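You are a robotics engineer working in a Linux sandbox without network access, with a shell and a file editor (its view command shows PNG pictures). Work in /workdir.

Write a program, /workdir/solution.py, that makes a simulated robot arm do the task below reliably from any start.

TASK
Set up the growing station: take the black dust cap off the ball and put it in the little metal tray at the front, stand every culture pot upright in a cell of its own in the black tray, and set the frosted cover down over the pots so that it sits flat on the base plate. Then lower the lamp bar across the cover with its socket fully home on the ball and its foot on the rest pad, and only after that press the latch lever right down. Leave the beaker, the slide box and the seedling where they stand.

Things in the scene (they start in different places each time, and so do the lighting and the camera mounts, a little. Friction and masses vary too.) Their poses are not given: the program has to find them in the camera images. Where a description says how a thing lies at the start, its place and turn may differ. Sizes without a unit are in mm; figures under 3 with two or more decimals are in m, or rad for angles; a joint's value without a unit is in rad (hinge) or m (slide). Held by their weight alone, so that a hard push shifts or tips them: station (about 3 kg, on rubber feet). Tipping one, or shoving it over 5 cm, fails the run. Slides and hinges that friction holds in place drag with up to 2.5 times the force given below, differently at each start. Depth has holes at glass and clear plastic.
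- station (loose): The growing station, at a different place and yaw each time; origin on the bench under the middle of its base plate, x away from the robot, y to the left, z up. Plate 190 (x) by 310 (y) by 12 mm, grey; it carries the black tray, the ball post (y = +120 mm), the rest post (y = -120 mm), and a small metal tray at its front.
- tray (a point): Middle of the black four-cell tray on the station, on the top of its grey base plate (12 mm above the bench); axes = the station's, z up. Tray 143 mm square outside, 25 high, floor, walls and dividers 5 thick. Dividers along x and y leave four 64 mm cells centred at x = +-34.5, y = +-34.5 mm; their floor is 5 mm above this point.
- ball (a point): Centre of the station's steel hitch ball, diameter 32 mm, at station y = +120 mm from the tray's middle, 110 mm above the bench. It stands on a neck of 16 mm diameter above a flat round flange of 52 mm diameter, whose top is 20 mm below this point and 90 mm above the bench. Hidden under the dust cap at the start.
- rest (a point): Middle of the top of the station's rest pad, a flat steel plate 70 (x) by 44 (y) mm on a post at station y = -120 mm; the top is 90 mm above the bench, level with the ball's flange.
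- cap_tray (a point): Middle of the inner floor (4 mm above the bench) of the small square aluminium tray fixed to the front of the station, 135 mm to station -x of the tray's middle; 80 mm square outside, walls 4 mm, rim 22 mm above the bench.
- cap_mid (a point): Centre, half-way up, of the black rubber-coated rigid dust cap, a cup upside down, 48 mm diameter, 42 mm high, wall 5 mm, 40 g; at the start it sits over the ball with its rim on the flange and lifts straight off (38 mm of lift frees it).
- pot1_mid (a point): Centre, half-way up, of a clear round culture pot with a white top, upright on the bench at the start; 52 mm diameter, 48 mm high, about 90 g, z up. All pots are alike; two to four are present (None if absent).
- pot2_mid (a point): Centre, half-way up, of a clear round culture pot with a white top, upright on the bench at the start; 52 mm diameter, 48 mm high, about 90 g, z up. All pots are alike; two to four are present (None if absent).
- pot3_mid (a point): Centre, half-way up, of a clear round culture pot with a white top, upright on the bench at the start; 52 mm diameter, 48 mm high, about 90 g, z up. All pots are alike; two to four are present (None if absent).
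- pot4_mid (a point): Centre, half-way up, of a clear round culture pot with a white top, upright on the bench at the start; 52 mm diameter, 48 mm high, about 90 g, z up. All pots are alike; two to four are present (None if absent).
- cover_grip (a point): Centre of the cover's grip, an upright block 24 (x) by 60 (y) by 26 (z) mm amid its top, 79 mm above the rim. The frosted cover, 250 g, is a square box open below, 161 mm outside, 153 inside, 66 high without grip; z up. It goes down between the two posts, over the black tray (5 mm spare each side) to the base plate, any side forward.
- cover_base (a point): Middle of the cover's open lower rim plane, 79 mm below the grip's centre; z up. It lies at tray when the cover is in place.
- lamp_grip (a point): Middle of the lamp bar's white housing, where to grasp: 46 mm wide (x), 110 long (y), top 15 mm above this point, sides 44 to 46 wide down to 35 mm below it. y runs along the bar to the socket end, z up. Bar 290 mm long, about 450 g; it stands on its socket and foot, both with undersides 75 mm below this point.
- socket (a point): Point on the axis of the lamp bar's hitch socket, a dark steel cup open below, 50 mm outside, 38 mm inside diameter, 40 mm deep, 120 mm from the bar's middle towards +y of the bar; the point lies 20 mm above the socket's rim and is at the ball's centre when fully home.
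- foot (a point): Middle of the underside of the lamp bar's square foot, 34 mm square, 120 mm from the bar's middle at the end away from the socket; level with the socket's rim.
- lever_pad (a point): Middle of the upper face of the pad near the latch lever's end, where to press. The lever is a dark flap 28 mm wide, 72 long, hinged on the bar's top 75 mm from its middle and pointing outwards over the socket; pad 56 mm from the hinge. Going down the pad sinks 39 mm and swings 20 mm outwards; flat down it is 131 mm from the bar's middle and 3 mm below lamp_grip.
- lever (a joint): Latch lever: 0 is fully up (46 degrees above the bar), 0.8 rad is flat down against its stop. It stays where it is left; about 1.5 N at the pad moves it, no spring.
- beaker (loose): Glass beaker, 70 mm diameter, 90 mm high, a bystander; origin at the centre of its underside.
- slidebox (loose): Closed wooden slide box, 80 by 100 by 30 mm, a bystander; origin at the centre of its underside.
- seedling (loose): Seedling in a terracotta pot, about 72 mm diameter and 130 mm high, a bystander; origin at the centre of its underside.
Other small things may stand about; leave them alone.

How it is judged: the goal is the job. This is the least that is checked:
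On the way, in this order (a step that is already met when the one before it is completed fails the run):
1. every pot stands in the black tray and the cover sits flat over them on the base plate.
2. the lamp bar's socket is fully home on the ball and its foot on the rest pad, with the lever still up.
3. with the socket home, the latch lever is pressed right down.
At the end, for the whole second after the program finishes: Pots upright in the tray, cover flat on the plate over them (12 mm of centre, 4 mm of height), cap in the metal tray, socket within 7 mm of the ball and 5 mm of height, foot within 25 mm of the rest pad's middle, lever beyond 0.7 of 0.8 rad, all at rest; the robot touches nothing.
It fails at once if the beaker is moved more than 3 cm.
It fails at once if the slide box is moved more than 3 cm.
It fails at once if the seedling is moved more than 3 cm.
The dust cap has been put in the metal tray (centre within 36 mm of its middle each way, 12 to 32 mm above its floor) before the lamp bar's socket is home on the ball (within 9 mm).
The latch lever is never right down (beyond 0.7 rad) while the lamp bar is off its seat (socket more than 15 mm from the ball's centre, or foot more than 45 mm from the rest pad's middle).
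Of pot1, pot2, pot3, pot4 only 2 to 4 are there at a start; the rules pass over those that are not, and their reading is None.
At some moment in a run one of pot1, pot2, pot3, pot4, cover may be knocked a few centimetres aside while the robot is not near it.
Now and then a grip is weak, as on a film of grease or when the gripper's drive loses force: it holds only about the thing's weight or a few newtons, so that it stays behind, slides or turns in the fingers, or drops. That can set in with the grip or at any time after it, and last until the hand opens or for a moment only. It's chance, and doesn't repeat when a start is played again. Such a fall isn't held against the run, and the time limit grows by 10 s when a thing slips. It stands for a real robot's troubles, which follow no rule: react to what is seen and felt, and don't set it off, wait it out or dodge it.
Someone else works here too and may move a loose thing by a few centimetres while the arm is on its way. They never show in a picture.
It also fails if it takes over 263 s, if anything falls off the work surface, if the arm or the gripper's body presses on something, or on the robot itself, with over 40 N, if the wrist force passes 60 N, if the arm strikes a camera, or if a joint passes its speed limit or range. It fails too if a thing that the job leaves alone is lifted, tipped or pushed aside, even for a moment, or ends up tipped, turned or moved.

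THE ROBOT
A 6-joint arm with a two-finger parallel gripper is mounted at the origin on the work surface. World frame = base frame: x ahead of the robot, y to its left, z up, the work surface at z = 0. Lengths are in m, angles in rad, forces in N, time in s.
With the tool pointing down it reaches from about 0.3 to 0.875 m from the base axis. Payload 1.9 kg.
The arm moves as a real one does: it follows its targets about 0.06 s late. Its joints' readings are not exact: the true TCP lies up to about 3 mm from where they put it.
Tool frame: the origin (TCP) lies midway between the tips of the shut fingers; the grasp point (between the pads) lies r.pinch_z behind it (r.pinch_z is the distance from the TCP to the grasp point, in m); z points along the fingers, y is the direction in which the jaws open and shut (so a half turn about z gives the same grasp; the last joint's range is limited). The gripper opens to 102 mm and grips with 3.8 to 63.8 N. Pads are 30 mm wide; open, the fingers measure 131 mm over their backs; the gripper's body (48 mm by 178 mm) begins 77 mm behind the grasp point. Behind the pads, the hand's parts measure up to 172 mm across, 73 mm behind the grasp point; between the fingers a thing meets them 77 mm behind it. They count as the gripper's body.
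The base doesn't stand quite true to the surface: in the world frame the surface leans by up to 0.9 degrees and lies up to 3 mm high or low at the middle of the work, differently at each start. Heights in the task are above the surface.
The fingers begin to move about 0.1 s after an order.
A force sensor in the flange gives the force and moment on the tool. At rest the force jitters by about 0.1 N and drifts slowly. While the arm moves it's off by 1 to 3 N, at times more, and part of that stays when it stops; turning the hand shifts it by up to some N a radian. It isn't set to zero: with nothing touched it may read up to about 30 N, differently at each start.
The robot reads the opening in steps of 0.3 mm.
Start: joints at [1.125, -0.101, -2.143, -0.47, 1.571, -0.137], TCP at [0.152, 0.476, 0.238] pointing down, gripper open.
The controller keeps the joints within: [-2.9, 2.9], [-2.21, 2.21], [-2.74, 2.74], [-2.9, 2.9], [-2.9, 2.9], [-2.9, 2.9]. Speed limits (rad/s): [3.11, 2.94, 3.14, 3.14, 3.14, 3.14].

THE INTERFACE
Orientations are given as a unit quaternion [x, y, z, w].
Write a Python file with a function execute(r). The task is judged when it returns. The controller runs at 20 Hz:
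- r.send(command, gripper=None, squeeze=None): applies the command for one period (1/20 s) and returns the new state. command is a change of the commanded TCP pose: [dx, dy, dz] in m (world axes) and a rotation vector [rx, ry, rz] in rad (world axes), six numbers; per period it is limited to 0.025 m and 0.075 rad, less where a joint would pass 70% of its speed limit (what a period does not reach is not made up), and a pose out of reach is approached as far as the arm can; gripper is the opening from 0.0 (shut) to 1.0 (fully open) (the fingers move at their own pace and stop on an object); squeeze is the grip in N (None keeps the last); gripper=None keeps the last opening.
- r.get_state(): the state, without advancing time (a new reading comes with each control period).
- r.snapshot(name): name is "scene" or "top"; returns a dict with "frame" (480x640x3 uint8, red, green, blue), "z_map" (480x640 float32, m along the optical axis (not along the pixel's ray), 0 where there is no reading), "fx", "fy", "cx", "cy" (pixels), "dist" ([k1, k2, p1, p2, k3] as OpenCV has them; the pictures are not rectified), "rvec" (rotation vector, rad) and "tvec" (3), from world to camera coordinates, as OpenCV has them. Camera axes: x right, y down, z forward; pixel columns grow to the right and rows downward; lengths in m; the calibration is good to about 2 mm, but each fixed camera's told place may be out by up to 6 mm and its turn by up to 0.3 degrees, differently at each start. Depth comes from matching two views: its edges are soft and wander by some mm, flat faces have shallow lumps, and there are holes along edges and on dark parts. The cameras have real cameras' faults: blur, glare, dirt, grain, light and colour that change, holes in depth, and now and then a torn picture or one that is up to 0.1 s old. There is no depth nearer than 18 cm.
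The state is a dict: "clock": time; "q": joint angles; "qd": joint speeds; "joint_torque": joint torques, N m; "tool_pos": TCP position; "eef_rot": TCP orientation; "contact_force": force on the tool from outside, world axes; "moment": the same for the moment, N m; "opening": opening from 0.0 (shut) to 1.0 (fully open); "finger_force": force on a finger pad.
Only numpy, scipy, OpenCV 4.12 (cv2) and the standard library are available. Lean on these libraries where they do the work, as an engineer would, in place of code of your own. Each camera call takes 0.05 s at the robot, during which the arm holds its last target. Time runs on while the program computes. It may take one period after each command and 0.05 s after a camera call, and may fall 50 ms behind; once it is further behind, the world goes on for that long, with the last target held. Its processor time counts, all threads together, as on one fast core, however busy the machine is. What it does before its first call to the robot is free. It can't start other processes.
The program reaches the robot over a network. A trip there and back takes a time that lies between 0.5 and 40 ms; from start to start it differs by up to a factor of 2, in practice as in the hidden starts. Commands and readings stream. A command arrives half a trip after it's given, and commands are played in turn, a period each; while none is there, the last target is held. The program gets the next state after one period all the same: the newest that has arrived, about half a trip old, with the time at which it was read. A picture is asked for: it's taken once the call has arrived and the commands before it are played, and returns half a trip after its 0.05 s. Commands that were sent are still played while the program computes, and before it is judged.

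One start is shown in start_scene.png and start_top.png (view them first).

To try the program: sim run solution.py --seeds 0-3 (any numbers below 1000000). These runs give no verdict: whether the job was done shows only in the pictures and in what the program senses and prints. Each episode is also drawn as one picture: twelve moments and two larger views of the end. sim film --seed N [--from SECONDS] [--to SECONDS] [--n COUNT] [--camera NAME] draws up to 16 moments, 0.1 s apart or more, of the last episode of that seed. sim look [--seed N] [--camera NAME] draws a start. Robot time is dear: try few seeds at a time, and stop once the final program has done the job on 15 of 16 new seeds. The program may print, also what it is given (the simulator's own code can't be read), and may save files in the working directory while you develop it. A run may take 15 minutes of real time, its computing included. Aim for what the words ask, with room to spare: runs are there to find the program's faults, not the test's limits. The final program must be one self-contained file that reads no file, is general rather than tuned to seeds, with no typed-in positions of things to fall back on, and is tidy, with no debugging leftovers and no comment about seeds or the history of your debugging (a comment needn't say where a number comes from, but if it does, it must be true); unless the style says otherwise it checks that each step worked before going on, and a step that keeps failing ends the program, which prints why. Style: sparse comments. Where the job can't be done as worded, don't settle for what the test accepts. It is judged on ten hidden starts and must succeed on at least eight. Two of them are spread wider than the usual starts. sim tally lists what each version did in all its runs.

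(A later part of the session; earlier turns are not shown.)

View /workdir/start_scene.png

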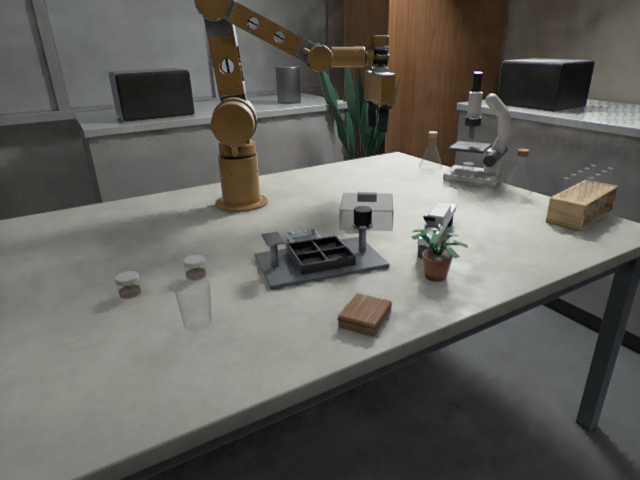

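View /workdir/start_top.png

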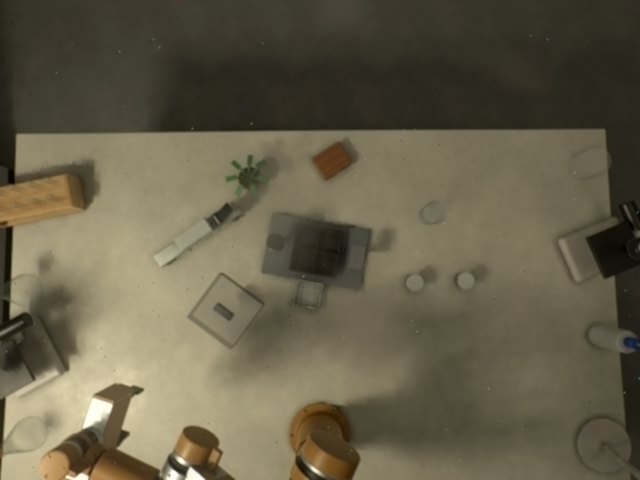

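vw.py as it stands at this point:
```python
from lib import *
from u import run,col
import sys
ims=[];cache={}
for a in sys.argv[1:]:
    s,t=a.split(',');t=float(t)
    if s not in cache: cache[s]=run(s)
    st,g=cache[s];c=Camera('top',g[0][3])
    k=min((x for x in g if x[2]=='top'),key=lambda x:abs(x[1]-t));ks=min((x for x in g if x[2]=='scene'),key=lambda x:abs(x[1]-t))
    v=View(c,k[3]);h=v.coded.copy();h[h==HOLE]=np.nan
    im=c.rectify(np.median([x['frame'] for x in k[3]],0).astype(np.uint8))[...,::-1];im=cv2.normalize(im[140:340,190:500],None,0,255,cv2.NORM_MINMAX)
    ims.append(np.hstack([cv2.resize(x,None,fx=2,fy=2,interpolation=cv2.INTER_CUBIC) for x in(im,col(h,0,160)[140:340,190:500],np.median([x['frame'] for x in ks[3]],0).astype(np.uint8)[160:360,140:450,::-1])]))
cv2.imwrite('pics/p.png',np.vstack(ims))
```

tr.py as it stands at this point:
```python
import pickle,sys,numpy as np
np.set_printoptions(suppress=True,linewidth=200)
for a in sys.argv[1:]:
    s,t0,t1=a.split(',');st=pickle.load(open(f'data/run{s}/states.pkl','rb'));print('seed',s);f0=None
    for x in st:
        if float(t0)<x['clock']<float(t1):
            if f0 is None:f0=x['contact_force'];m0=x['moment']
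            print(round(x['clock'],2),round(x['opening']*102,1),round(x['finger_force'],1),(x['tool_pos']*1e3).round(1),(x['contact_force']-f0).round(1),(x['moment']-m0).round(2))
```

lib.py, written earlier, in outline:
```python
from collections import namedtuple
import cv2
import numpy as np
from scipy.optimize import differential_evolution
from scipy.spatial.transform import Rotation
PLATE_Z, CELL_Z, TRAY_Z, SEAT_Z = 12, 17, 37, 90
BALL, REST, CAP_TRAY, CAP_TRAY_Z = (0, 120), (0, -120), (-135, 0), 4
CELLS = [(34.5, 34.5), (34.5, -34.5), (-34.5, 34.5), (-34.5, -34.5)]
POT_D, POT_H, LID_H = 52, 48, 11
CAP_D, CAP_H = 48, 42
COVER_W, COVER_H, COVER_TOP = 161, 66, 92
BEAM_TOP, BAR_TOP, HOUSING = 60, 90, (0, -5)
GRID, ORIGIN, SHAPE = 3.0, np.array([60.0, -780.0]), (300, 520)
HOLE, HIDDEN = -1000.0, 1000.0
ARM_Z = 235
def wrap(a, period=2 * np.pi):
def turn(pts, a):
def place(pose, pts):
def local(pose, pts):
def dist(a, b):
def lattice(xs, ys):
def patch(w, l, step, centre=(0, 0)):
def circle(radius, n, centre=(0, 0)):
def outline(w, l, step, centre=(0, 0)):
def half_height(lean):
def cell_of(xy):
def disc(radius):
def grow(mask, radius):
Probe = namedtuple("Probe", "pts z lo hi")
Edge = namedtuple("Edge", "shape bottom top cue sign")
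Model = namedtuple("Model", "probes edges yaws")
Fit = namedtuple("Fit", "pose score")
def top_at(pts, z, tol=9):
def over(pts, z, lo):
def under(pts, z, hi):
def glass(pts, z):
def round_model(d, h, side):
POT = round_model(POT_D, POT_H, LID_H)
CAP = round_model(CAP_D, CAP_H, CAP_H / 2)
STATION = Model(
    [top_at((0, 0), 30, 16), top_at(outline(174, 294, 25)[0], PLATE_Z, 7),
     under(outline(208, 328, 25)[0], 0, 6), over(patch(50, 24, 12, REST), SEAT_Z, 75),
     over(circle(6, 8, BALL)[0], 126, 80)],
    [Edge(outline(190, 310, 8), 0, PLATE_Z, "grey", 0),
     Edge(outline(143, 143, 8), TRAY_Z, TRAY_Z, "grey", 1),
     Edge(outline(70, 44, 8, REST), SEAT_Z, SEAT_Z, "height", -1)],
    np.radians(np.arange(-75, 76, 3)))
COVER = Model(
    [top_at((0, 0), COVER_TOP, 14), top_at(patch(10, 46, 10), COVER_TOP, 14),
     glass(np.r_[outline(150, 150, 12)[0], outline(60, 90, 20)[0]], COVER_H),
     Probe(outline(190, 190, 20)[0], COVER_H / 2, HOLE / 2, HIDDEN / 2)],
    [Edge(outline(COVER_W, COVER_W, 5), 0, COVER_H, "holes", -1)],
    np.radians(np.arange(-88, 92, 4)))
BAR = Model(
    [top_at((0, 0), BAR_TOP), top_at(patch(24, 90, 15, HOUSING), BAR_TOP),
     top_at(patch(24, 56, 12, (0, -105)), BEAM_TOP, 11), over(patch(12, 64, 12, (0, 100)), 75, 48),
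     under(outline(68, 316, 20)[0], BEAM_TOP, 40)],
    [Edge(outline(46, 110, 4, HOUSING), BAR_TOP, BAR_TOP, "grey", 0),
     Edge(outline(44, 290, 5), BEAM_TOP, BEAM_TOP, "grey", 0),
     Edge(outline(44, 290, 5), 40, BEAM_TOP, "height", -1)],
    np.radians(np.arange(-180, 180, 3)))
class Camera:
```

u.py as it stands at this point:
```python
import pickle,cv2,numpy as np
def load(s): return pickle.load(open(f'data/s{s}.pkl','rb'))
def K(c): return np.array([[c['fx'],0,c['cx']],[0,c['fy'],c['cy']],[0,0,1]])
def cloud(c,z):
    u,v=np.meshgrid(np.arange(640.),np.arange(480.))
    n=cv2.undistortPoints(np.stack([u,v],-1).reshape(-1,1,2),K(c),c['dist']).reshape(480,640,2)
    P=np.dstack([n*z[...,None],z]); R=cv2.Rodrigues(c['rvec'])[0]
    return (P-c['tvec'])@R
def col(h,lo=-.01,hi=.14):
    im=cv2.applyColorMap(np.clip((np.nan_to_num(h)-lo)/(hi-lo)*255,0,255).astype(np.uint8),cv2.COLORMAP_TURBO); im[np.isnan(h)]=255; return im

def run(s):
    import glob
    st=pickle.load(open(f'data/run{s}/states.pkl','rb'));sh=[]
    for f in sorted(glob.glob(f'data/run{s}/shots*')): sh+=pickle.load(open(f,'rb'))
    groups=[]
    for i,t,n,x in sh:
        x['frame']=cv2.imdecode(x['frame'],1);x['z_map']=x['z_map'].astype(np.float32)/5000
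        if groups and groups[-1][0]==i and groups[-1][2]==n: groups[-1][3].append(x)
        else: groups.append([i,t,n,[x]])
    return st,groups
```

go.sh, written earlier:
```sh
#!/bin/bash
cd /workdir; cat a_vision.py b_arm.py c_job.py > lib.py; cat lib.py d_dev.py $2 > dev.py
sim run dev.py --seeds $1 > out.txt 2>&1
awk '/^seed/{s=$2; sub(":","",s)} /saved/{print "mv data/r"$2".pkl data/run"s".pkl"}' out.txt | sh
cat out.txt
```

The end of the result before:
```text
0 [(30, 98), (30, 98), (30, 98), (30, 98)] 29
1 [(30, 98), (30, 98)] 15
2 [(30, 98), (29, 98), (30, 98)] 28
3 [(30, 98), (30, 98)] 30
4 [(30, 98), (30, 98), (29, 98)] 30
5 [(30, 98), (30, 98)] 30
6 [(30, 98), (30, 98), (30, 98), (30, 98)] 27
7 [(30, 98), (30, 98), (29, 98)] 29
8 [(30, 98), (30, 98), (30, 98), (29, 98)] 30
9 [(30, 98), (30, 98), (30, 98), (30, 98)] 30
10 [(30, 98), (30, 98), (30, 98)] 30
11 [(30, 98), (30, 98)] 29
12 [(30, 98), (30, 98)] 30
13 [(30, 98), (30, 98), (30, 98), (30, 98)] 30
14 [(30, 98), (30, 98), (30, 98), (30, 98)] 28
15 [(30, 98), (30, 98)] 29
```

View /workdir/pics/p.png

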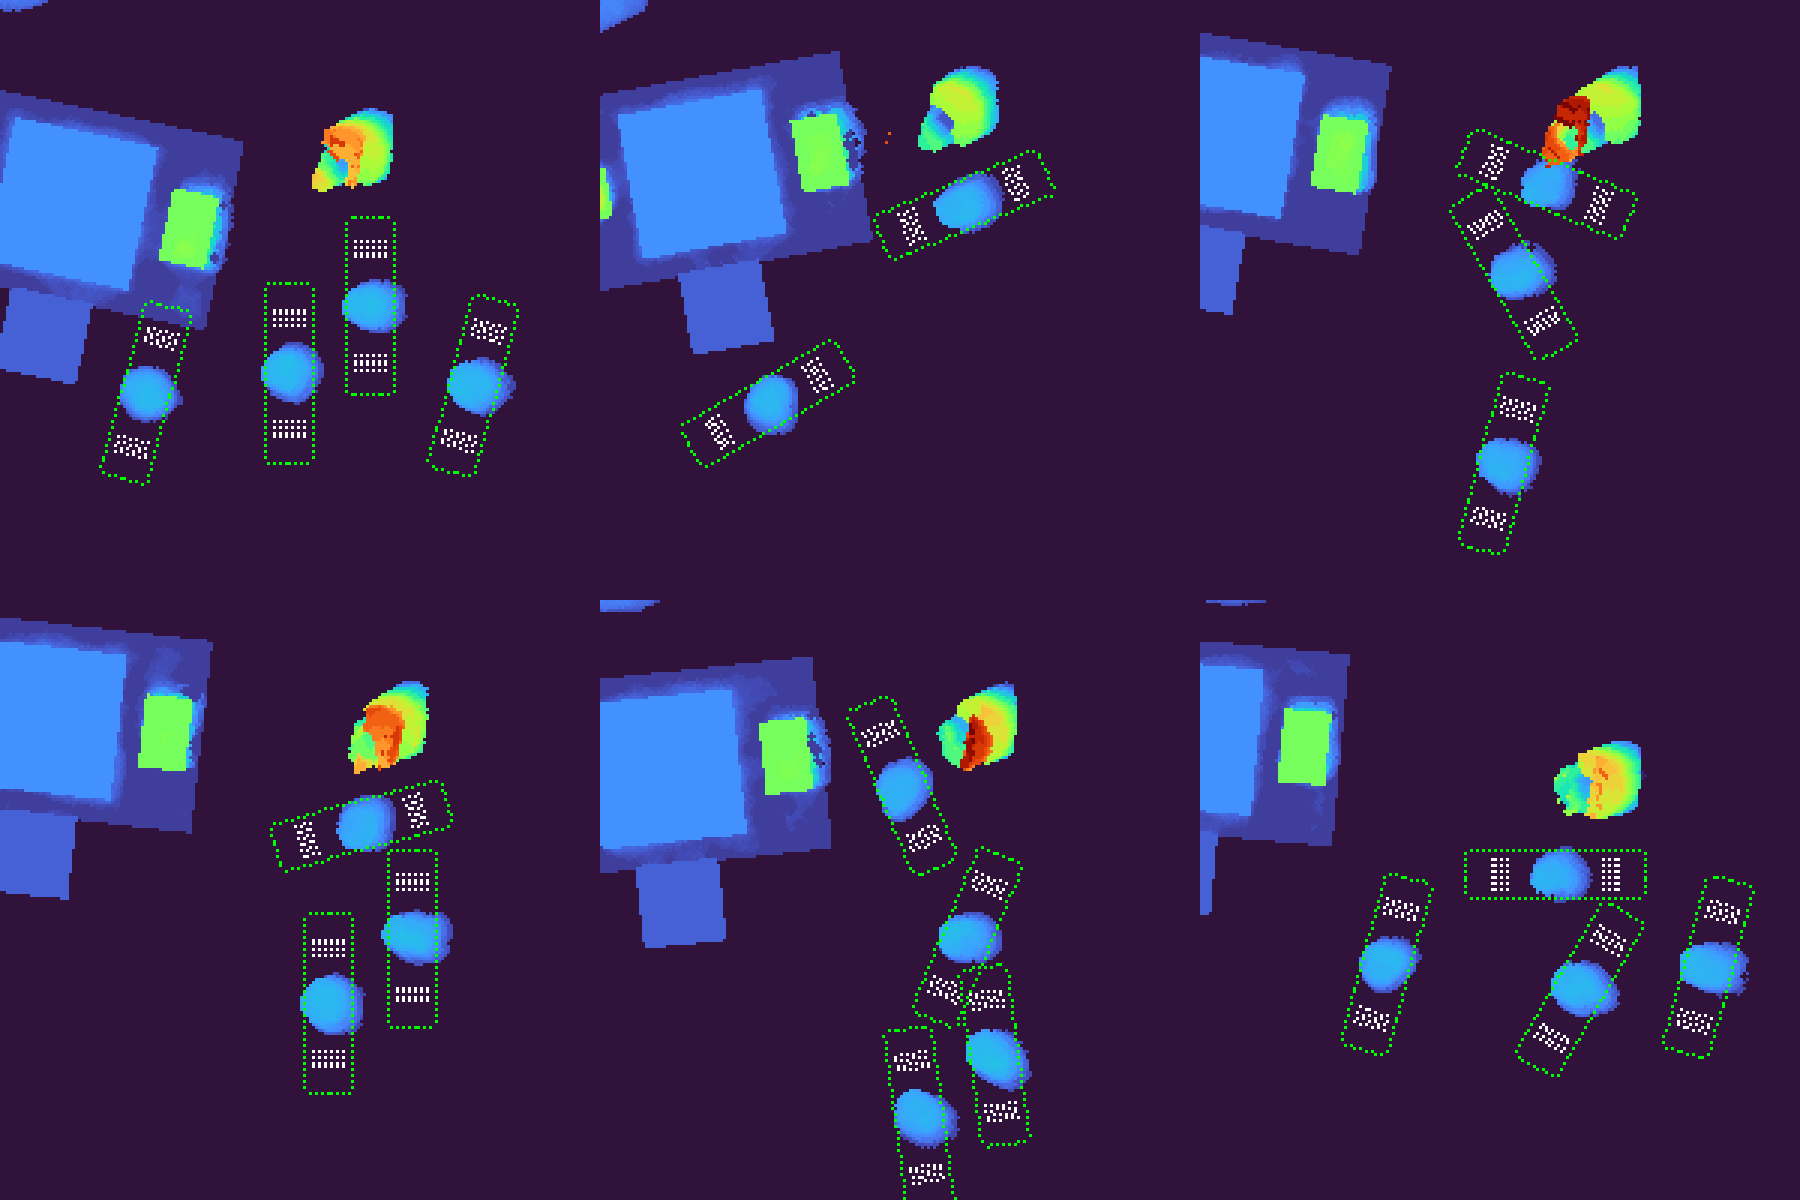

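```bash
cd /workdir; rm -rf data/run{4,5,8,9,10,11,12}; time ./go.sh 20-25 | grep -v -e ' station ' -e ' stands ' -e ' grip ' -e saved
```

```text
seed 20: ran (160.52 s, 2.31 s of it while the program computed)
  peaks (forces smoothed over 0.04 s; joint_speed as a share of its limit): {'wrist_N': 14.02, 'joint_speed': 0.62}; upsets: ['pot1 was moved 26 mm at 3.6 s']
  printed:
    8 s, calibrate: a finger came down on the pot
    32.1 calib side 0.94 0.94
    32.1 calib [2.2  1.65 0.48]
    43.1 cap down 25.66 27.47
    46.1 cap stowed 270 [-4.32 -4.67] 45.71
    60.0 pot down 43.23 42.46
    63.9 pot in cell [ 0.45 -3.5 ] jaw err 3.04
    75.6 pot down 43.47 42.46
    78.8 pot in cell [-0.67 -0.37] jaw err 0.57
    91.2 pot down 43.52 42.47
    94.8 pot in cell [-0.87  0.26] jaw err -1.82
    106.9 pot down 43.7 42.47
    110.3 pot in cell [ 0.23 -1.01] jaw err 0.33
    122.9 held cover 1.56 1.52 0.01
    127.4 cover down 81.61 84.47
    130.6 cover seat [ 0.99 -0.51] 10.3
    140.3 foot 2.2
    140.3 held lamp bar 1.61 0.83 0.01
    146.7 bar down 151.73 152.47 [-0.25 -0.07  3.14]
    149.9 bar seat [-0.89 -1.26] [ 1.35 -1.25] 177.43
    149.9 bar seat [-0.89 -1.26] [ 1.35 -1.25] 177.43
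    156.1 lever 163.2 162.46 7.66
    159.0 lever tip 162.36
    Done: 4 pots planted, cover and lamp bar seated, lever down.
seed 21: ran (165.1 s, 2.15 s of it while the program computed)
  peaks (forces smoothed over 0.04 s; joint_speed as a share of its limit): {'wrist_N': 16.91, 'joint_speed': 0.45}; upsets: ['pot2 knocked at 39.1 s']
  printed:
    21.4 calib side 0.91 0.91
    21.4 calib [-3.   -7.33  6.14]
    33.4 cap down 32.61 33.01
    37.4 cap stowed 215 [-1.42  0.31] 47.1
    50.2 pot down 46.33 47.86
    54.7 pot in cell [1.1  0.01] jaw err -0.36
    68.0 pot down 45.78 47.92
    72.3 pot in cell [ 0.59 -0.42] jaw err 0.4
    86.8 pot down 45.57 47.91
    91.3 pot in cell [ 0.33 -0.36] jaw err -0.1
    104.9 pot down 45.93 47.97
    109.3 pot in cell [-0.85 -2.46] jaw err 0.4
    123.8 held cover -1.14 -0.65 0.0
    127.8 cover down 91.63 89.92
    131.4 cover seat [0.69 0.41] 12.24
    143.4 foot -1.77
    143.4 held lamp bar -2.33 -4.08 -0.0
    149.6 bar down 158.58 157.92 [-1.26 -0.01  4.78]
    152.9 bar seat [-2.08 -0.39] [-1.08 -0.39] 180.33
    152.9 bar seat [-2.08 -0.39] [-1.08 -0.39] 180.33
    160.2 lever 164.93 167.82 10.31
    163.6 lever tip 161.65
    Done: 4 pots planted, cover and lamp bar seated, lever down.
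seed 22: ran (127.81 s, 1.7 s of it while the program computed)
  peaks (forces smoothed over 0.04 s; joint_speed as a share of its limit): {'wrist_N': 19.89, 'joint_speed': 0.55}
  printed:
    22.9 calib side 0.91 0.91
    22.9 calib [ 4.86 -1.35  1.7 ]
    33.8 cap down 30.91 28.65
    37.0 cap stowed 239 [-0.82 -3.29] 46.17
    49.4 pot down 42.62 43.61
    52.9 pot in cell [ 2.27 -2.16] jaw err 2.36
    61 s, plant_pot: it slipped out of the fingers
    74.5 pot down 43.13 43.63
    77.8 pot in cell [ 1.22 -2.6 ] jaw err 2.09
    87.5 held cover -1.33 1.95 -0.01
    91.8 cover down 85.0 85.63
    95.1 cover seat [ 0.89 -1.49] 10.92
    106.8 foot 2.31
    106.8 held lamp bar -1.55 -3.45 0.0
    113.0 bar down 154.14 153.63 [-0.69 -0.41  2.66]
    116.4 bar seat [-0.32 -1.15] [-1.61 -1.15] 178.85
    116.4 bar seat [-0.32 -1.15] [-1.61 -1.15] 178.85
    123.0 lever 161.72 163.6 8.91
    126.3 lever tip 162.73
    Done: 2 pots planted, cover and lamp bar seated, lever down.
seed 23: ran (130.32 s, 1.92 s of it while the program computed)
  peaks (forces smoothed over 0.04 s; joint_speed as a share of its limit): {'wrist_N': 18.91, 'joint_speed': 0.61}; upsets: ['pot1 was moved 27 mm at 3.3 s', 'cover knocked at 31.8 s']
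  printed:
    21.7 calib side 0.91 0.91
    21.7 calib [ 2.45 -0.4   4.52]
    32.8 cap down 30.0 31.36
    35.9 cap stowed 282 [-2.88 -1.57] 46.81
    47.7 pot down 45.98 46.26
    51.1 pot in cell [ 2.88 -1.68] jaw err 2.99
    51.2 fallen [   0.44  680.57 -450.47   31.72    2.79   -1.45]
    61 s, plant_pot: the fingers closed to 44 mm on the pot
    78.2 pot down 46.46 46.3
    81.7 pot in cell [-2.52 -2.94] jaw err 1.09
    91.5 held cover -1.41 0.02 0.0
    95.2 cover down 92.8 88.3
    98.3 cover seat [-0.16  0.02] 14.62
    109.6 foot 2.73
    109.6 held lamp bar -2.25 0.44 -0.0
    115.8 bar down 156.28 156.3 [-0.76 -0.48  3.28]
    119.1 bar seat [ 0.03 -4.02] [-0.87 -4.02] 181.88
    119.1 bar seat [ 0.03 -4.02] [-0.87 -4.02] 181.88
    125.7 lever 165.21 166.24 10.49
    128.8 lever tip 161.75
    Done: 2 pots planted, cover and lamp bar seated, lever down.
seed 24: ran (136.02 s, 1.77 s of it while the program computed)
  peaks (forces smoothed over 0.04 s; joint_speed as a share of its limit): {'wrist_N': 12.98, 'joint_speed': 0.47}; upsets: ['pot2 was moved 35 mm at 3.9 s', 'pot4 knocked at 28.8 s']
  printed:
    8 s, calibrate: a finger came down on the pot
    31.1 calib side 0.94 0.97
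    31.1 calib [ 5.43 -8.78  3.3 ]
    42.4 cap down 28.97 30.08
    46.5 cap stowed 251 [0.91 1.04] 47.35
    61.8 pot down 43.88 45.04
    66.3 pot in cell [-1.48  0.69] jaw err -0.38
    79.9 pot down 45.0 45.05
    84.2 pot in cell [-1.13  0.37] jaw err -0.99
    95.5 held cover -0.76 1.9 0.01
    99.6 cover down 87.99 87.06
    102.9 cover seat [ 0.51 -0.35] 10.93
    114.5 foot 0.1
    114.5 held lamp bar -0.28 0.57 -0.01
    120.5 bar down 156.73 155.06 [ 0.17 -0.44  2.63]
    123.8 bar seat [-2.33 -1.58] [-2.35 -1.58] 179.54
    123.8 bar seat [-2.33 -1.58] [-2.35 -1.58] 179.54
    131.0 lever 163.07 165.03 9.44
    134.5 lever tip 159.48
    Done: 2 pots planted, cover and lamp bar seated, lever down.
seed 25: ran (147.7 s, 1.82 s of it while the program computed)
  peaks (forces smoothed over 0.04 s; joint_speed as a share of its limit): {'wrist_N': 16.29, 'joint_speed': 0.45}
  printed:
    24.3 calib side 0.94 0.91
    24.3 calib [ 5.74 -1.17  3.45]
    36.3 cap down 28.64 30.37
    40.4 cap stowed 235 [-2.62  0.7 ] 46.35
    53.1 pot down 46.15 45.31
    57.6 pot in cell [-0.77  0.35] jaw err 0.06
    70.7 pot down 46.64 45.33
    75.0 pot in cell [-0.65 -0.04] jaw err -0.33
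    89.3 pot down 46.35 45.34
    93.8 pot in cell [-1.26 -1.98] jaw err -0.71
    108.2 held cover -0.44 5.03 -0.0
    112.5 cover down 87.04 87.34
    115.9 cover seat [ 0.85 -0.51] 11.01
    126.6 foot -1.83
    126.6 held lamp bar -0.72 4.25 0.0
    132.8 bar down 155.54 155.34 [-1.23  0.79  3.13]
    136.2 bar seat [-0.81  0.07] [0.45 0.08] 177.86
    136.2 bar seat [-0.81  0.07] [0.45 0.08] 177.86
    142.9 lever 164.79 165.27 10.07
    146.2 lever tip 159.84
    Done: 3 pots planted, cover and lamp bar seated, lever down.
seed 20 drawn, picture: /workdir/pics/film_43_20.png
seed 21 drawn, picture: /workdir/pics/film_43_21.png
seed 22 drawn, picture: /workdir/pics/film_43_22.png
seed 23 drawn, picture: /workdir/pics/film_43_23.png
seed 24 drawn, picture: /workdir/pics/film_43_24.png
seed 25 drawn, picture: /workdir/pics/film_43_25.png
6 run

real	6m5.013s
user	0m0.061s
sys	0m0.032s
```

```bash
cd /workdir; cat a_vision.py b_arm.py c_job.py > lib.py; grep -A22 'seed 23: ran' out.txt | tail -16;  python3 vw.py 23,35.3 23,50.5 23,65 23,97.7 23,128; python3 tr.py 22,60,61.6 23,94.3,95.6
```

View /workdir/pics/p.png

```text
    21.7 stands [ 278.25 -329.88] 0 [  1.72  -1.08 -12.54  -1.6 ]
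    21.7 calib side 0.91 0.91
    21.7 calib [ 2.45 -0.4   4.52]
    27.3 grip cap 47.52 12.0 [617.35   7.11 116.19]
    32.8 cap down 30.0 31.36
    35.7 station [-0.25 -0.5   0.01]
    35.9 stands [ 278.45 -329.65] 0 [ 1.66 -1.13 -9.66  0.26]
    35.9 cap stowed 282 [-2.88 -1.57] 46.81
    42.0 grip pot 51.84 13.99 [ 529.46 -315.68   28.61]
    45.6 station [-2.   -0.25  0.  ]
    47.7 pot down 45.98 46.26
    50.9 station [-1.  0.  0.]
    51.1 stands [ 278.17 -329.92] 0 [  2.45   0.2  -12.16  -0.06]
    51.1 pot in cell [ 2.88 -1.68] jaw err 2.99
    51.2 fallen [   0.44  680.57 -450.47   31.72    2.79   -1.45]
    61.1 grip pot 44.47 11.97 [ 681.59 -449.76   22.86]
seed 22
60.01 51.8 6.1 [ 513.7 -289.8   39.9] [0. 0. 0.] [0. 0. 0.]
60.06 51.8 6.1 [ 515.4 -276.1   39.9] [ 0.1  1.4 -0.2] [ 0.02  0.03 -0.01]
60.11 51.8 6.1 [ 516.7 -263.6   39.9] [ 1.2  1.9 -0.1] [ 0.02  0.06 -0.03]
60.16 51.8 6.1 [ 517.7 -252.6   39.9] [ 1.7  2.9 -1. ] [ 0.03  0.09 -0.05]
60.21 51.8 6.1 [ 518.3 -243.2   39.9] [ 2.   1.7 -0.4] [ 0.04  0.11 -0.06]
60.26 51.8 6.1 [ 518.7 -235.6   39.9] [2.2 1.4 0. ] [ 0.05  0.14 -0.06]
60.31 51.8 6.1 [ 519.  -229.7   39.9] [1.8 1.1 0.4] [ 0.03  0.15 -0.06]
60.36 51.8 6.1 [ 519.1 -225.4   39.9] [2.5 0.7 0.8] [ 0.04  0.15 -0.09]
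60.41 51.8 6.1 [ 519.2 -222.6   39.9] [1.7 1.  0.6] [ 0.04  0.17 -0.09]
60.46 51.8 6.1 [ 519.3 -221.1   40. ] [2.1 1.6 0.7] [ 0.03  0.18 -0.09]
60.51 51.8 6.1 [ 519.4 -220.7   40.1] [2.1 1.3 0.7] [ 0.01  0.18 -0.09]
60.56 51.8 6.1 [ 519.4 -220.7   40.2] [2.3 1.2 0.6] [ 0.    0.19 -0.09]
60.61 51.8 6.1 [ 519.6 -220.8   40.6] [2.1 1.  0.2] [-0.01  0.19 -0.09]
60.66 51.6 6.1 [ 519.5 -220.7   41.6] [ 1.5  1.  -0.3] [-0.05  0.16 -0.09]
60.71 51.6 6.1 [ 519.2 -220.5   43.7] [ 2.2  1.2 -0.3] [-0.03  0.17 -0.09]
60.76 51.1 6.0 [ 519.  -220.4   47.8] [1.  1.9 0.4] [-0.04  0.18 -0.07]
60.81 24.6 0.0 [ 519.2 -220.5   53.8] [ 1.7  1.4 -0.7] [-0.02  0.19 -0.08]
60.86 8.6 0.0 [ 519.7 -220.8   60.8] [1.4 2.4 0.4] [ 0.02  0.23 -0.1 ]
60.91 3.0 0.0 [ 521.4 -221.8   66.4] [2.  1.7 3.4] [-0.03  0.18 -0.09]
60.96 9.4 0.0 [ 522.  -222.1   67.5] [2.  0.9 1.6] [-0.04  0.17 -0.08]
61.01 21.6 0.0 [ 521.2 -221.7   65.8] [1.5 1.2 0.7] [-0.01  0.21 -0.08]
61.06 33.5 0.0 [ 520.4 -221.2   63.7] [1.4 1.5 1. ] [ 0.    0.2  -0.09]
61.11 38.1 0.0 [ 519.9 -220.9   62.2] [1.7 1.6 1.6] [ 0.03  0.19 -0.09]
61.16 39.9 0.0 [ 519.6 -220.8   61.5] [1.7 1.4 1.5] [ 0.03  0.19 -0.08]
61.21 40.4 0.0 [ 519.6 -220.8   61.4] [1.7 1.4 1.5] [ 0.02  0.19 -0.09]
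61.26 40.7 0.0 [ 519.5 -220.7   61.4] [2.1 1.5 1.4] [ 0.02  0.18 -0.09]
61.31 40.7 0.0 [ 519.3 -220.6   61.6] [2.1 1.  0.8] [ 0.01  0.19 -0.09]
61.36 40.7 0.0 [ 519.  -220.4   62.6] [2.1 0.9 1. ] [ 0.01  0.18 -0.1 ]
61.41 40.7 0.0 [ 518.7 -220.2   64.9] [1.6 0.7 0.8] [ 0.    0.19 -0.09]
61.46 40.7 0.0 [ 518.6 -220.2   68.5] [1.9 0.9 0.1] [-0.01  0.21 -0.08]
61.51 40.7 0.0 [ 518.9 -220.3   73.7] [2.6 0.1 0.1] [-0.02  0.2  -0.08]
61.56 40.7 0.0 [ 519.3 -220.6   79.9] [2.4 1.3 0.5] [-0.01  0.19 -0.08]
seed 23
94.32 23.9 16.0 [ 595.9 -108.1  109.5] [0. 0. 0.] [0. 0. 0.]
94.37 23.9 16.0 [ 596.  -108.1  109.1] [-0.3 -0.1 -0.3] [ 0.    0.02 -0.  ]
94.42 23.9 16.0 [ 596.2 -108.2  108.4] [-0.2 -0.4  0.2] [-0.    0.01 -0.01]
94.47 23.9 16.0 [ 596.5 -108.3  106.8] [-0.2 -0.7  0.7] [-0.01 -0.02 -0.  ]
94.52 23.9 16.0 [ 596.4 -108.3  104.2] [1.  0.2 0.6] [-0.01 -0.02  0.  ]
94.57 23.9 16.0 [ 596.  -108.2  100.9] [ 0.2 -0.2  0.3] [ 0.   -0.01 -0.  ]
94.62 23.9 16.0 [ 595.5 -108.1   98. ] [-0.6 -0.5 -0.2] [-0.    0.01 -0.  ]
94.67 23.9 16.0 [ 595.2 -108.    96.2] [-0.4  0.  -0.1] [ 0.  0. -0.]
94.72 23.9 16.0 [ 595.4 -108.1   95.5] [-0.6  0.3  2.3] [ 0.19 -0.06  0.05]
94.77 23.9 16.0 [ 595.8 -108.1   95.6] [-0.3  0.2  1.3] [ 0.12 -0.06  0.03]
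94.82 23.9 16.0 [ 595.9 -108.2   95.7] [ 0.1 -0.1  0.4] [ 0.02 -0.02  0.  ]
94.87 23.9 16.0 [ 596.1 -108.2   95.7] [0.2 0.1 0.1] [ 0.   -0.    0.01]
94.92 23.9 16.0 [ 596.2 -108.3   95.5] [-0.3 -0.3  0.8] [ 0.03 -0.02  0.02]
94.97 23.9 16.0 [ 596.4 -108.3   95.3] [-0.5  0.2  2.9] [ 0.12 -0.05  0.04]
95.02 23.9 16.0 [ 596.6 -108.4   95. ] [-1.1  0.2  3.7] [ 0.14 -0.07  0.04]
95.07 23.9 16.0 [ 596.7 -108.4   94.7] [-1.  -0.4  3.7] [ 0.07 -0.12  0.01]
95.12 23.9 16.0 [ 596.7 -108.4   94.2] [-1.6  0.2  5. ] [ 0.11 -0.11  0.01]
95.17 23.9 16.0 [ 596.9 -108.5   94. ] [-1.9  0.9  9. ] [0.14 0.07 0.01]
95.22 23.9 16.0 [ 596.9 -108.5   94.1] [0.5 0.2 3.1] [ 0.05 -0.44  0.  ]
95.27 23.9 16.0 [ 596.8 -108.4   94.1] [ 0.4 -0.1  3.2] [ 0.03 -0.45 -0.  ]
95.32 29.2 0.0 [ 596.3 -108.3   93.7] [-0.6  0.1  2.7] [-0.    0.01  0.01]
95.37 32.3 0.0 [ 596.  -108.2   93.4] [ 0.1 -0.1  2.4] [ 0.01  0.01 -0.01]
95.42 33.3 0.0 [ 595.9 -108.2   93.3] [ 0.1 -0.2  2.4] [ 0.    0.02 -0.  ]
95.47 33.8 0.0 [ 595.8 -108.2   93.3] [ 0.1 -0.5  2.4] [ 0.01  0.01 -0.  ]
95.52 33.8 0.0 [ 595.8 -108.2   93.3] [ 0.2 -0.2  2.2] [ 0.01  0.01 -0.  ]
95.57 33.8 0.0 [ 595.7 -108.1   93.4] [ 0.5 -0.   1.9] [ 0.    0.01 -0.  ]
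```

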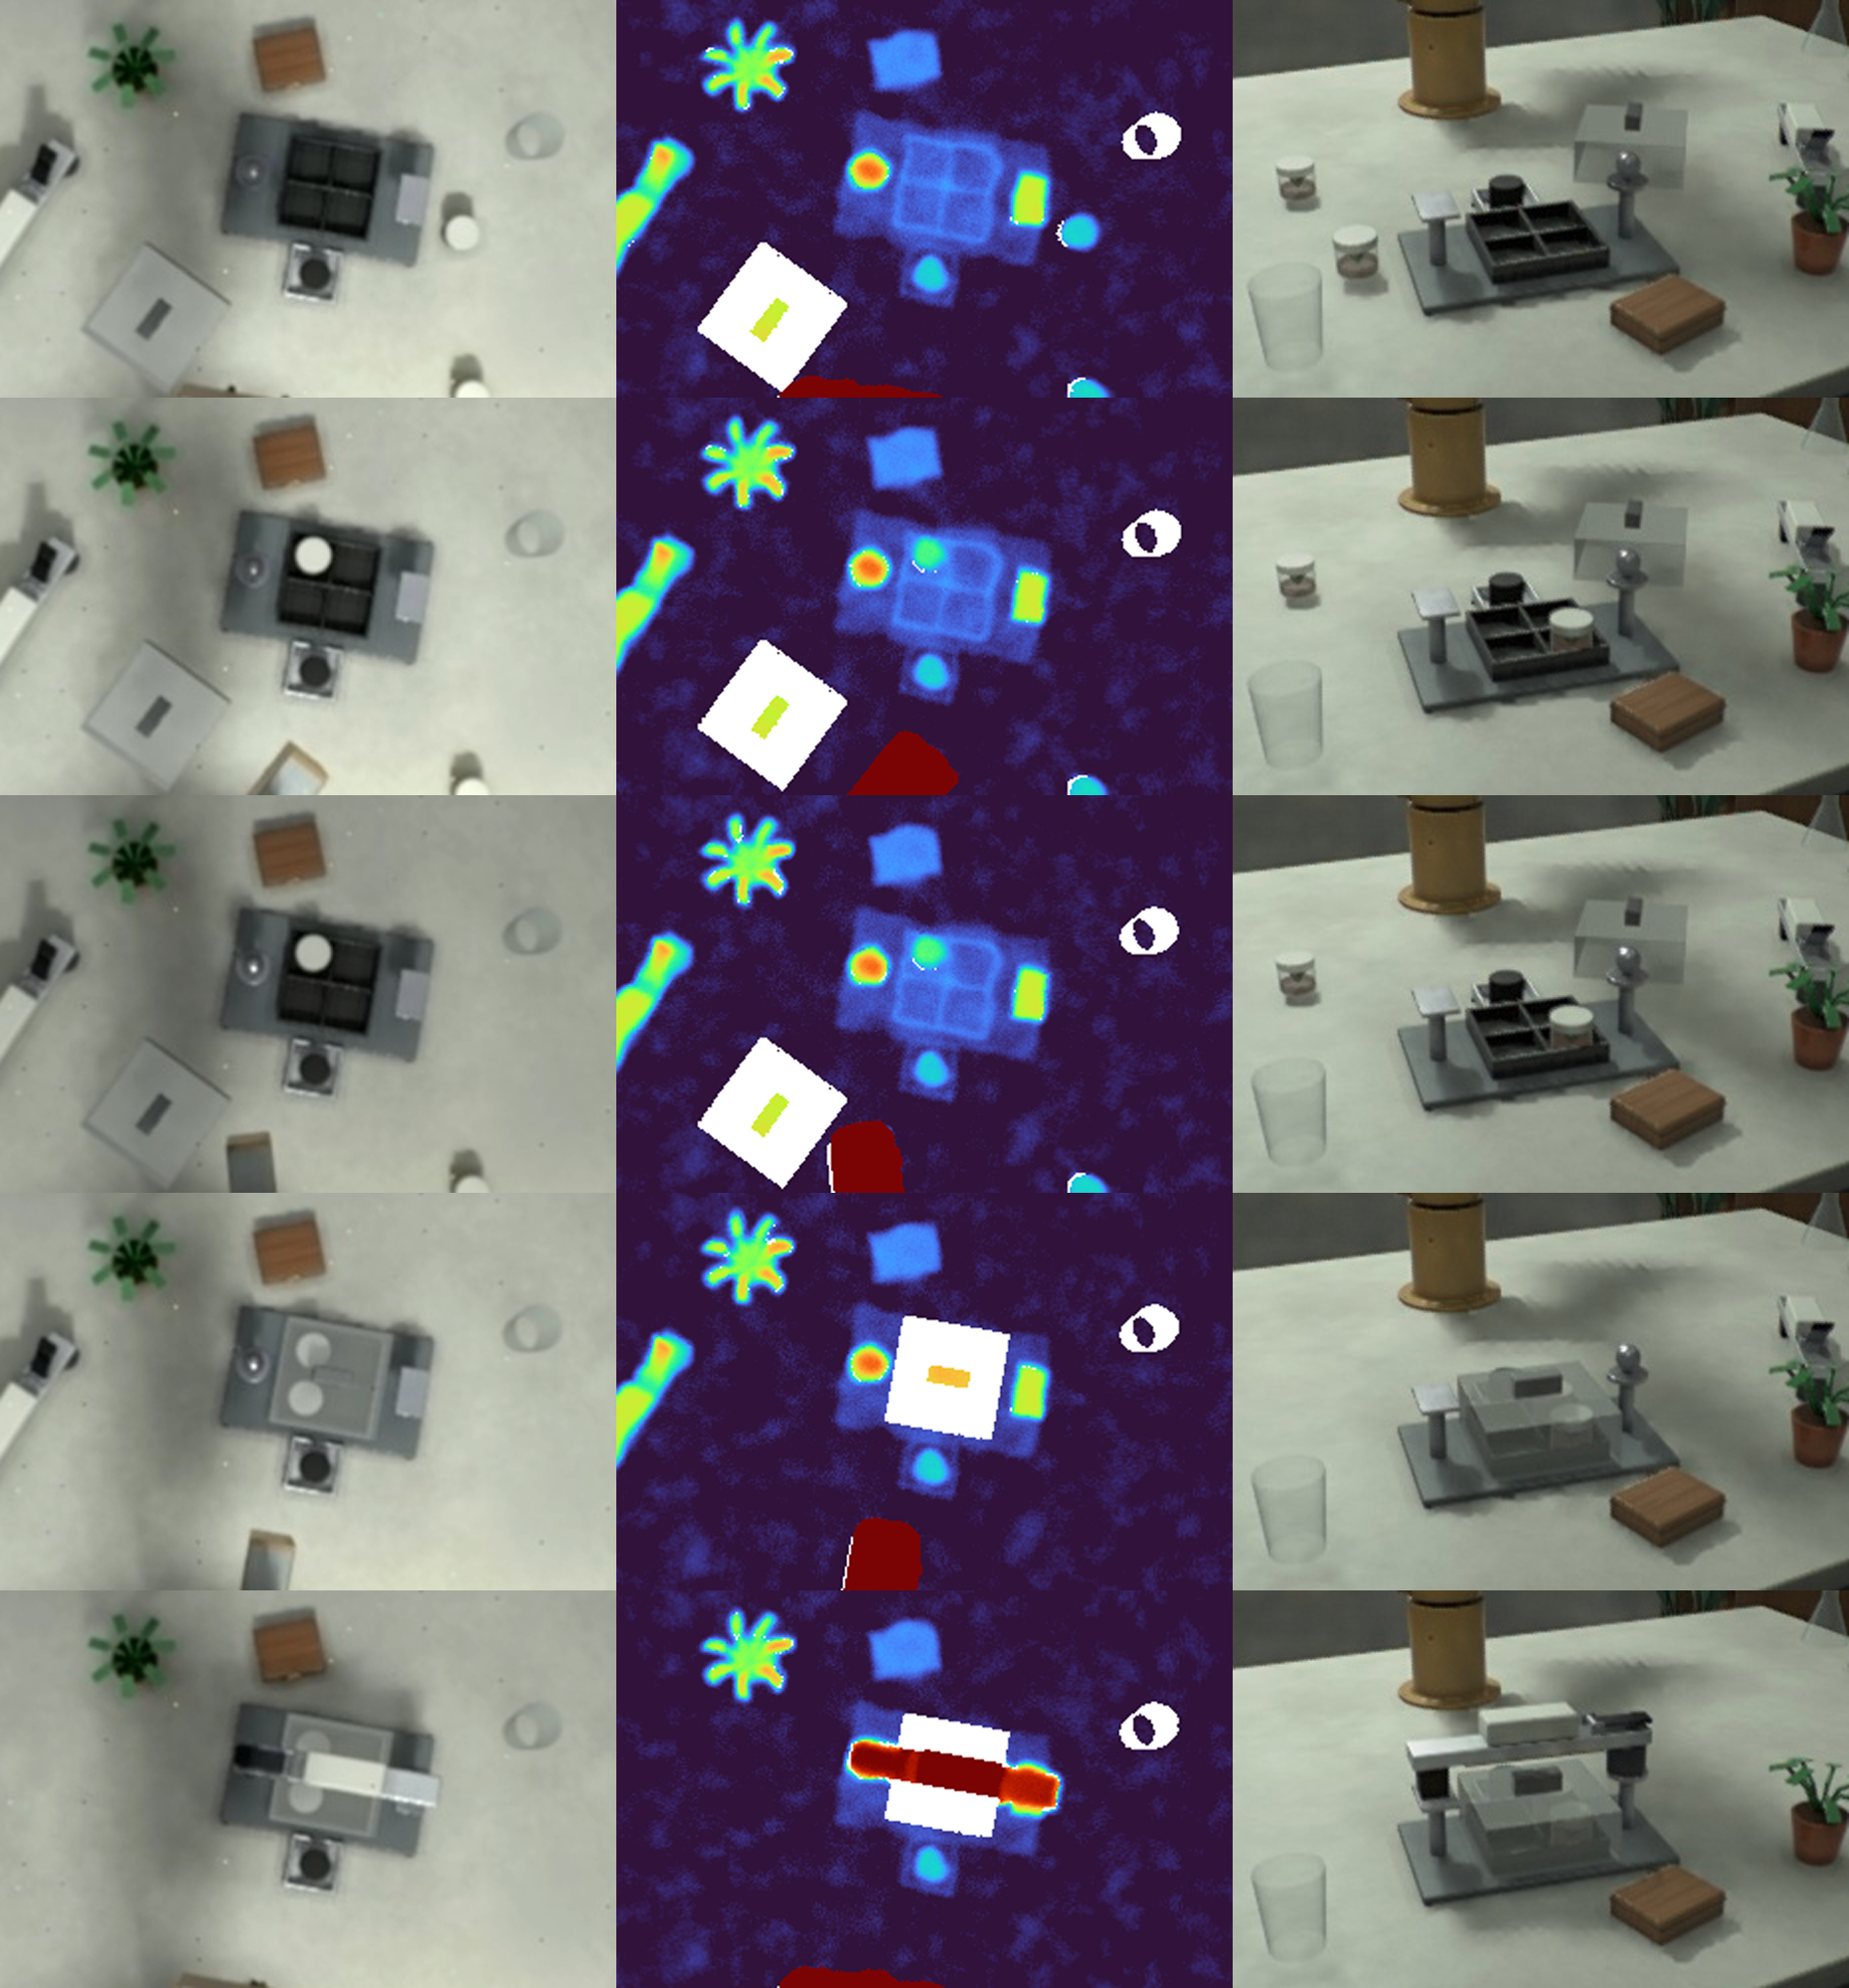

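```bash
cd /workdir; grep -A40 'seed 23: ran' out.txt | grep 'grip cover'; python3 tr.py 23,86.2,94.4 | awk 'NR%4==0'; sim film --seed 23 --from 86 --to 98 --n 4 --camera scene
cat > t9.py <<'E'
import lib
from lib import *
from u import run
lib.log=lambda *a:None
for s in (20,21,22,23,24,25):
    st,g=run(s);c=Camera('top',g[0][3]);cs=Camera('scene',g[1][3]);p=View(c,g[0][3]).find(STATION,.7)
    L=[];P=[];H=[]
    for k in g:
        if k[2]=='top' and len(k[3])>=5:
            v=View(c,k[3])
            L+=[f.score for f in v.find_all(POT,.72) if f.pose[1]<-130 and abs(local(p,f.pose)-CAP_TRAY).max()>30]
            for cell in CELLS:
                f=v.find_all(POT,.6,1,17,near=np.r_[place(p,cell),0],reach=9)
                if f: P.append(f[0].score);H.append(v.height_at(f[0].pose[:2]+patch(16,16,4),65)-65)
    print(s,np.sort(L)[:6].round(2),np.sort(P)[:6].round(2),np.round([min(H),max(H)],1))
E
python3 t9.py
```

```text
    86.8 grip cover 23.89 34.97 [393.34 149.84  75.4 ]
86.35 69.9 0.0 [393.2 150.5  74.7] [ 0.2 -0.2  0.5] [ 0.01  0.01 -0.01]
86.55 65.6 0.0 [392.8 150.4  73.5] [ 0.1 -0.2  0.8] [ 0.01 -0.01  0.  ]
86.75 23.9 35.0 [392.9 150.4  73.5] [-1.9 -3.4  4.1] [-0.02  0.13  0.05]
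86.95 23.9 34.9 [392.6 150.4  73.8] [ 0.7 -0.2 -1.6] [ 0.03 -0.06 -0.01]
87.15 23.9 34.9 [390.6 149.9  83.2] [ 0.  -0.4 -3.5] [-0.01  0.    0.  ]
87.35 23.9 34.9 [391.1 150.  114.8] [ 0.2 -0.5 -2.3] [0. 0. 0.]
87.55 23.9 34.9 [392.2 150.4 159.7] [ 1.   0.7 -1.9] [0.   0.01 0.01]
87.75 23.9 34.9 [392.7 150.9 197.2] [ 0.6 -0.  -1.9] [-0.02  0.01  0.01]
87.95 23.9 34.9 [392.5 151.1 214. ] [-0.  -0.1 -2. ] [-0.02  0.02  0.01]
88.15 23.9 34.9 [391.8 151.3 214.7] [ 0.1  0.4 -2.8] [-0.02  0.01  0.02]
88.35 23.9 34.9 [391.9 151.5 214.6] [ 0.1 -0.1 -2.5] [-0.01  0.    0.  ]
88.55 23.9 34.9 [394.6 150.1 215.1] [-0.7  0.5 -2.8] [0.07 0.09 0.  ]
88.75 23.9 34.9 [414.3 135.2 215.4] [-0.2  0.6 -2.2] [-0.   -0.   -0.01]
88.95 23.9 34.9 [436.7 115.6 214.8] [-1.9  1.5 -2.6] [ 0.    0.01 -0.05]
89.15 23.9 34.9 [458.7  95.  215.2] [-1.3  0.3 -2.6] [ 0.01  0.02 -0.1 ]
89.35 23.9 34.9 [480.2  72.4 215.5] [-3.  -0.3 -1.3] [ 0.02  0.   -0.15]
89.55 23.9 34.9 [501.3  47.9 215.8] [-3.7  1.7 -1.6] [ 0.03  0.01 -0.21]
89.75 23.9 34.9 [521.7  21.3 216.1] [-3.4  1.5 -3.5] [ 0.03 -0.   -0.28]
89.95 23.9 34.9 [541.8  -7.5 216.8] [-4.6  2.3 -3.1] [ 0.03  0.01 -0.34]
90.15 23.9 34.9 [560.7 -38.4 217.3] [-3.7  2.8 -2.5] [ 0.04  0.01 -0.41]
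90.35 23.9 34.9 [578.3 -71.4 217.6] [-2.4  2.9 -0.8] [ 0.04 -0.   -0.5 ]
90.55 23.9 34.9 [ 592.5 -102.4  217.4] [-3.5  2.5 -1.5] [-0.09 -0.06 -0.58]
90.75 23.9 34.9 [ 595.  -108.3  218. ] [-4.1  2.6 -2.6] [ 0.02  0.01 -0.59]
90.95 23.9 34.9 [ 595.4 -107.1  219.6] [-4.5  2.7 -2.2] [ 0.05 -0.01 -0.6 ]
91.15 23.9 34.9 [ 595.4 -107.   219.5] [-4.1  2.5 -2.3] [ 0.03 -0.01 -0.6 ]
91.62 23.9 34.9 [ 595.1 -107.   219.4] [-4.2  2.7 -1.9] [ 0.04 -0.01 -0.61]
91.82 23.9 34.9 [ 595.1 -107.   219.3] [-4.2  2.6 -2.3] [ 0.03 -0.01 -0.61]
92.02 23.9 16.0 [ 595.7 -107.1  215.3] [-3.7  2.5 -1.2] [ 0.03 -0.03 -0.59]
92.22 23.9 16.0 [ 595.5 -107.1  195.4] [-3.6  1.5 -1.1] [ 0.05 -0.02 -0.61]
92.42 23.9 16.0 [ 595.1 -107.   168.1] [-4.6  3.5 -2. ] [ 0.03 -0.03 -0.61]
92.62 23.9 16.0 [ 594.9 -106.9  143.5] [-4.   2.3 -2.2] [ 0.04  0.   -0.6 ]
92.82 23.9 16.0 [ 595.5 -107.4  128.4] [-4.1  2.4 -2.2] [ 0.04 -0.02 -0.61]
93.02 23.9 16.0 [ 595.8 -107.9  121.4] [-3.8  2.4 -2.3] [ 0.04 -0.02 -0.61]
93.22 23.9 16.0 [ 596.1 -108.1  120.1] [-4.   2.4 -2.2] [ 0.04 -0.02 -0.6 ]
93.42 23.9 16.0 [ 596.  -108.1  117.9] [-3.9  2.7 -2.1] [ 0.04 -0.01 -0.6 ]
93.62 23.9 16.0 [ 595.9 -108.1  115.9] [-4.2  2.9 -2.1] [ 0.04 -0.02 -0.59]
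93.82 23.9 16.0 [ 595.9 -108.1  114. ] [-3.9  2.5 -1.4] [ 0.03 -0.02 -0.59]
94.02 23.9 16.0 [ 595.9 -108.1  112.2] [-3.5  2.9 -1.2] [ 0.03 -0.03 -0.6 ]
94.22 23.9 16.0 [ 595.9 -108.1  110.4] [-3.5  2.8 -1.5] [ 0.04 -0.02 -0.6 ]
picture: /workdir/pics/part_5_23.png
20 [1. 1. 1. 1. 1. 1.] [1. 1. 1. 1. 1. 1.] [-0.5  1.2]
21 [1. 1. 1. 1. 1. 1.] [0.63 1.   1.   1.   1.   1.  ] [-1.8  3.3]
22 [1. 1. 1. 1. 1. 1.] [0.63 1.   1.   1.   1.  ] [-0.7  0.3]
23 [1. 1. 1. 1. 1. 1.] [0.65 1.   1.   1.   1.  ] [-0.6  1.9]
24 [1. 1. 1. 1. 1. 1.] [0.63 1.   1.   1.  ] [-0.6  3.1]
25 [1. 1. 1. 1. 1. 1.] [0.63 1.   1.   1.   1.   1.  ] [-3.7  0.5]
```

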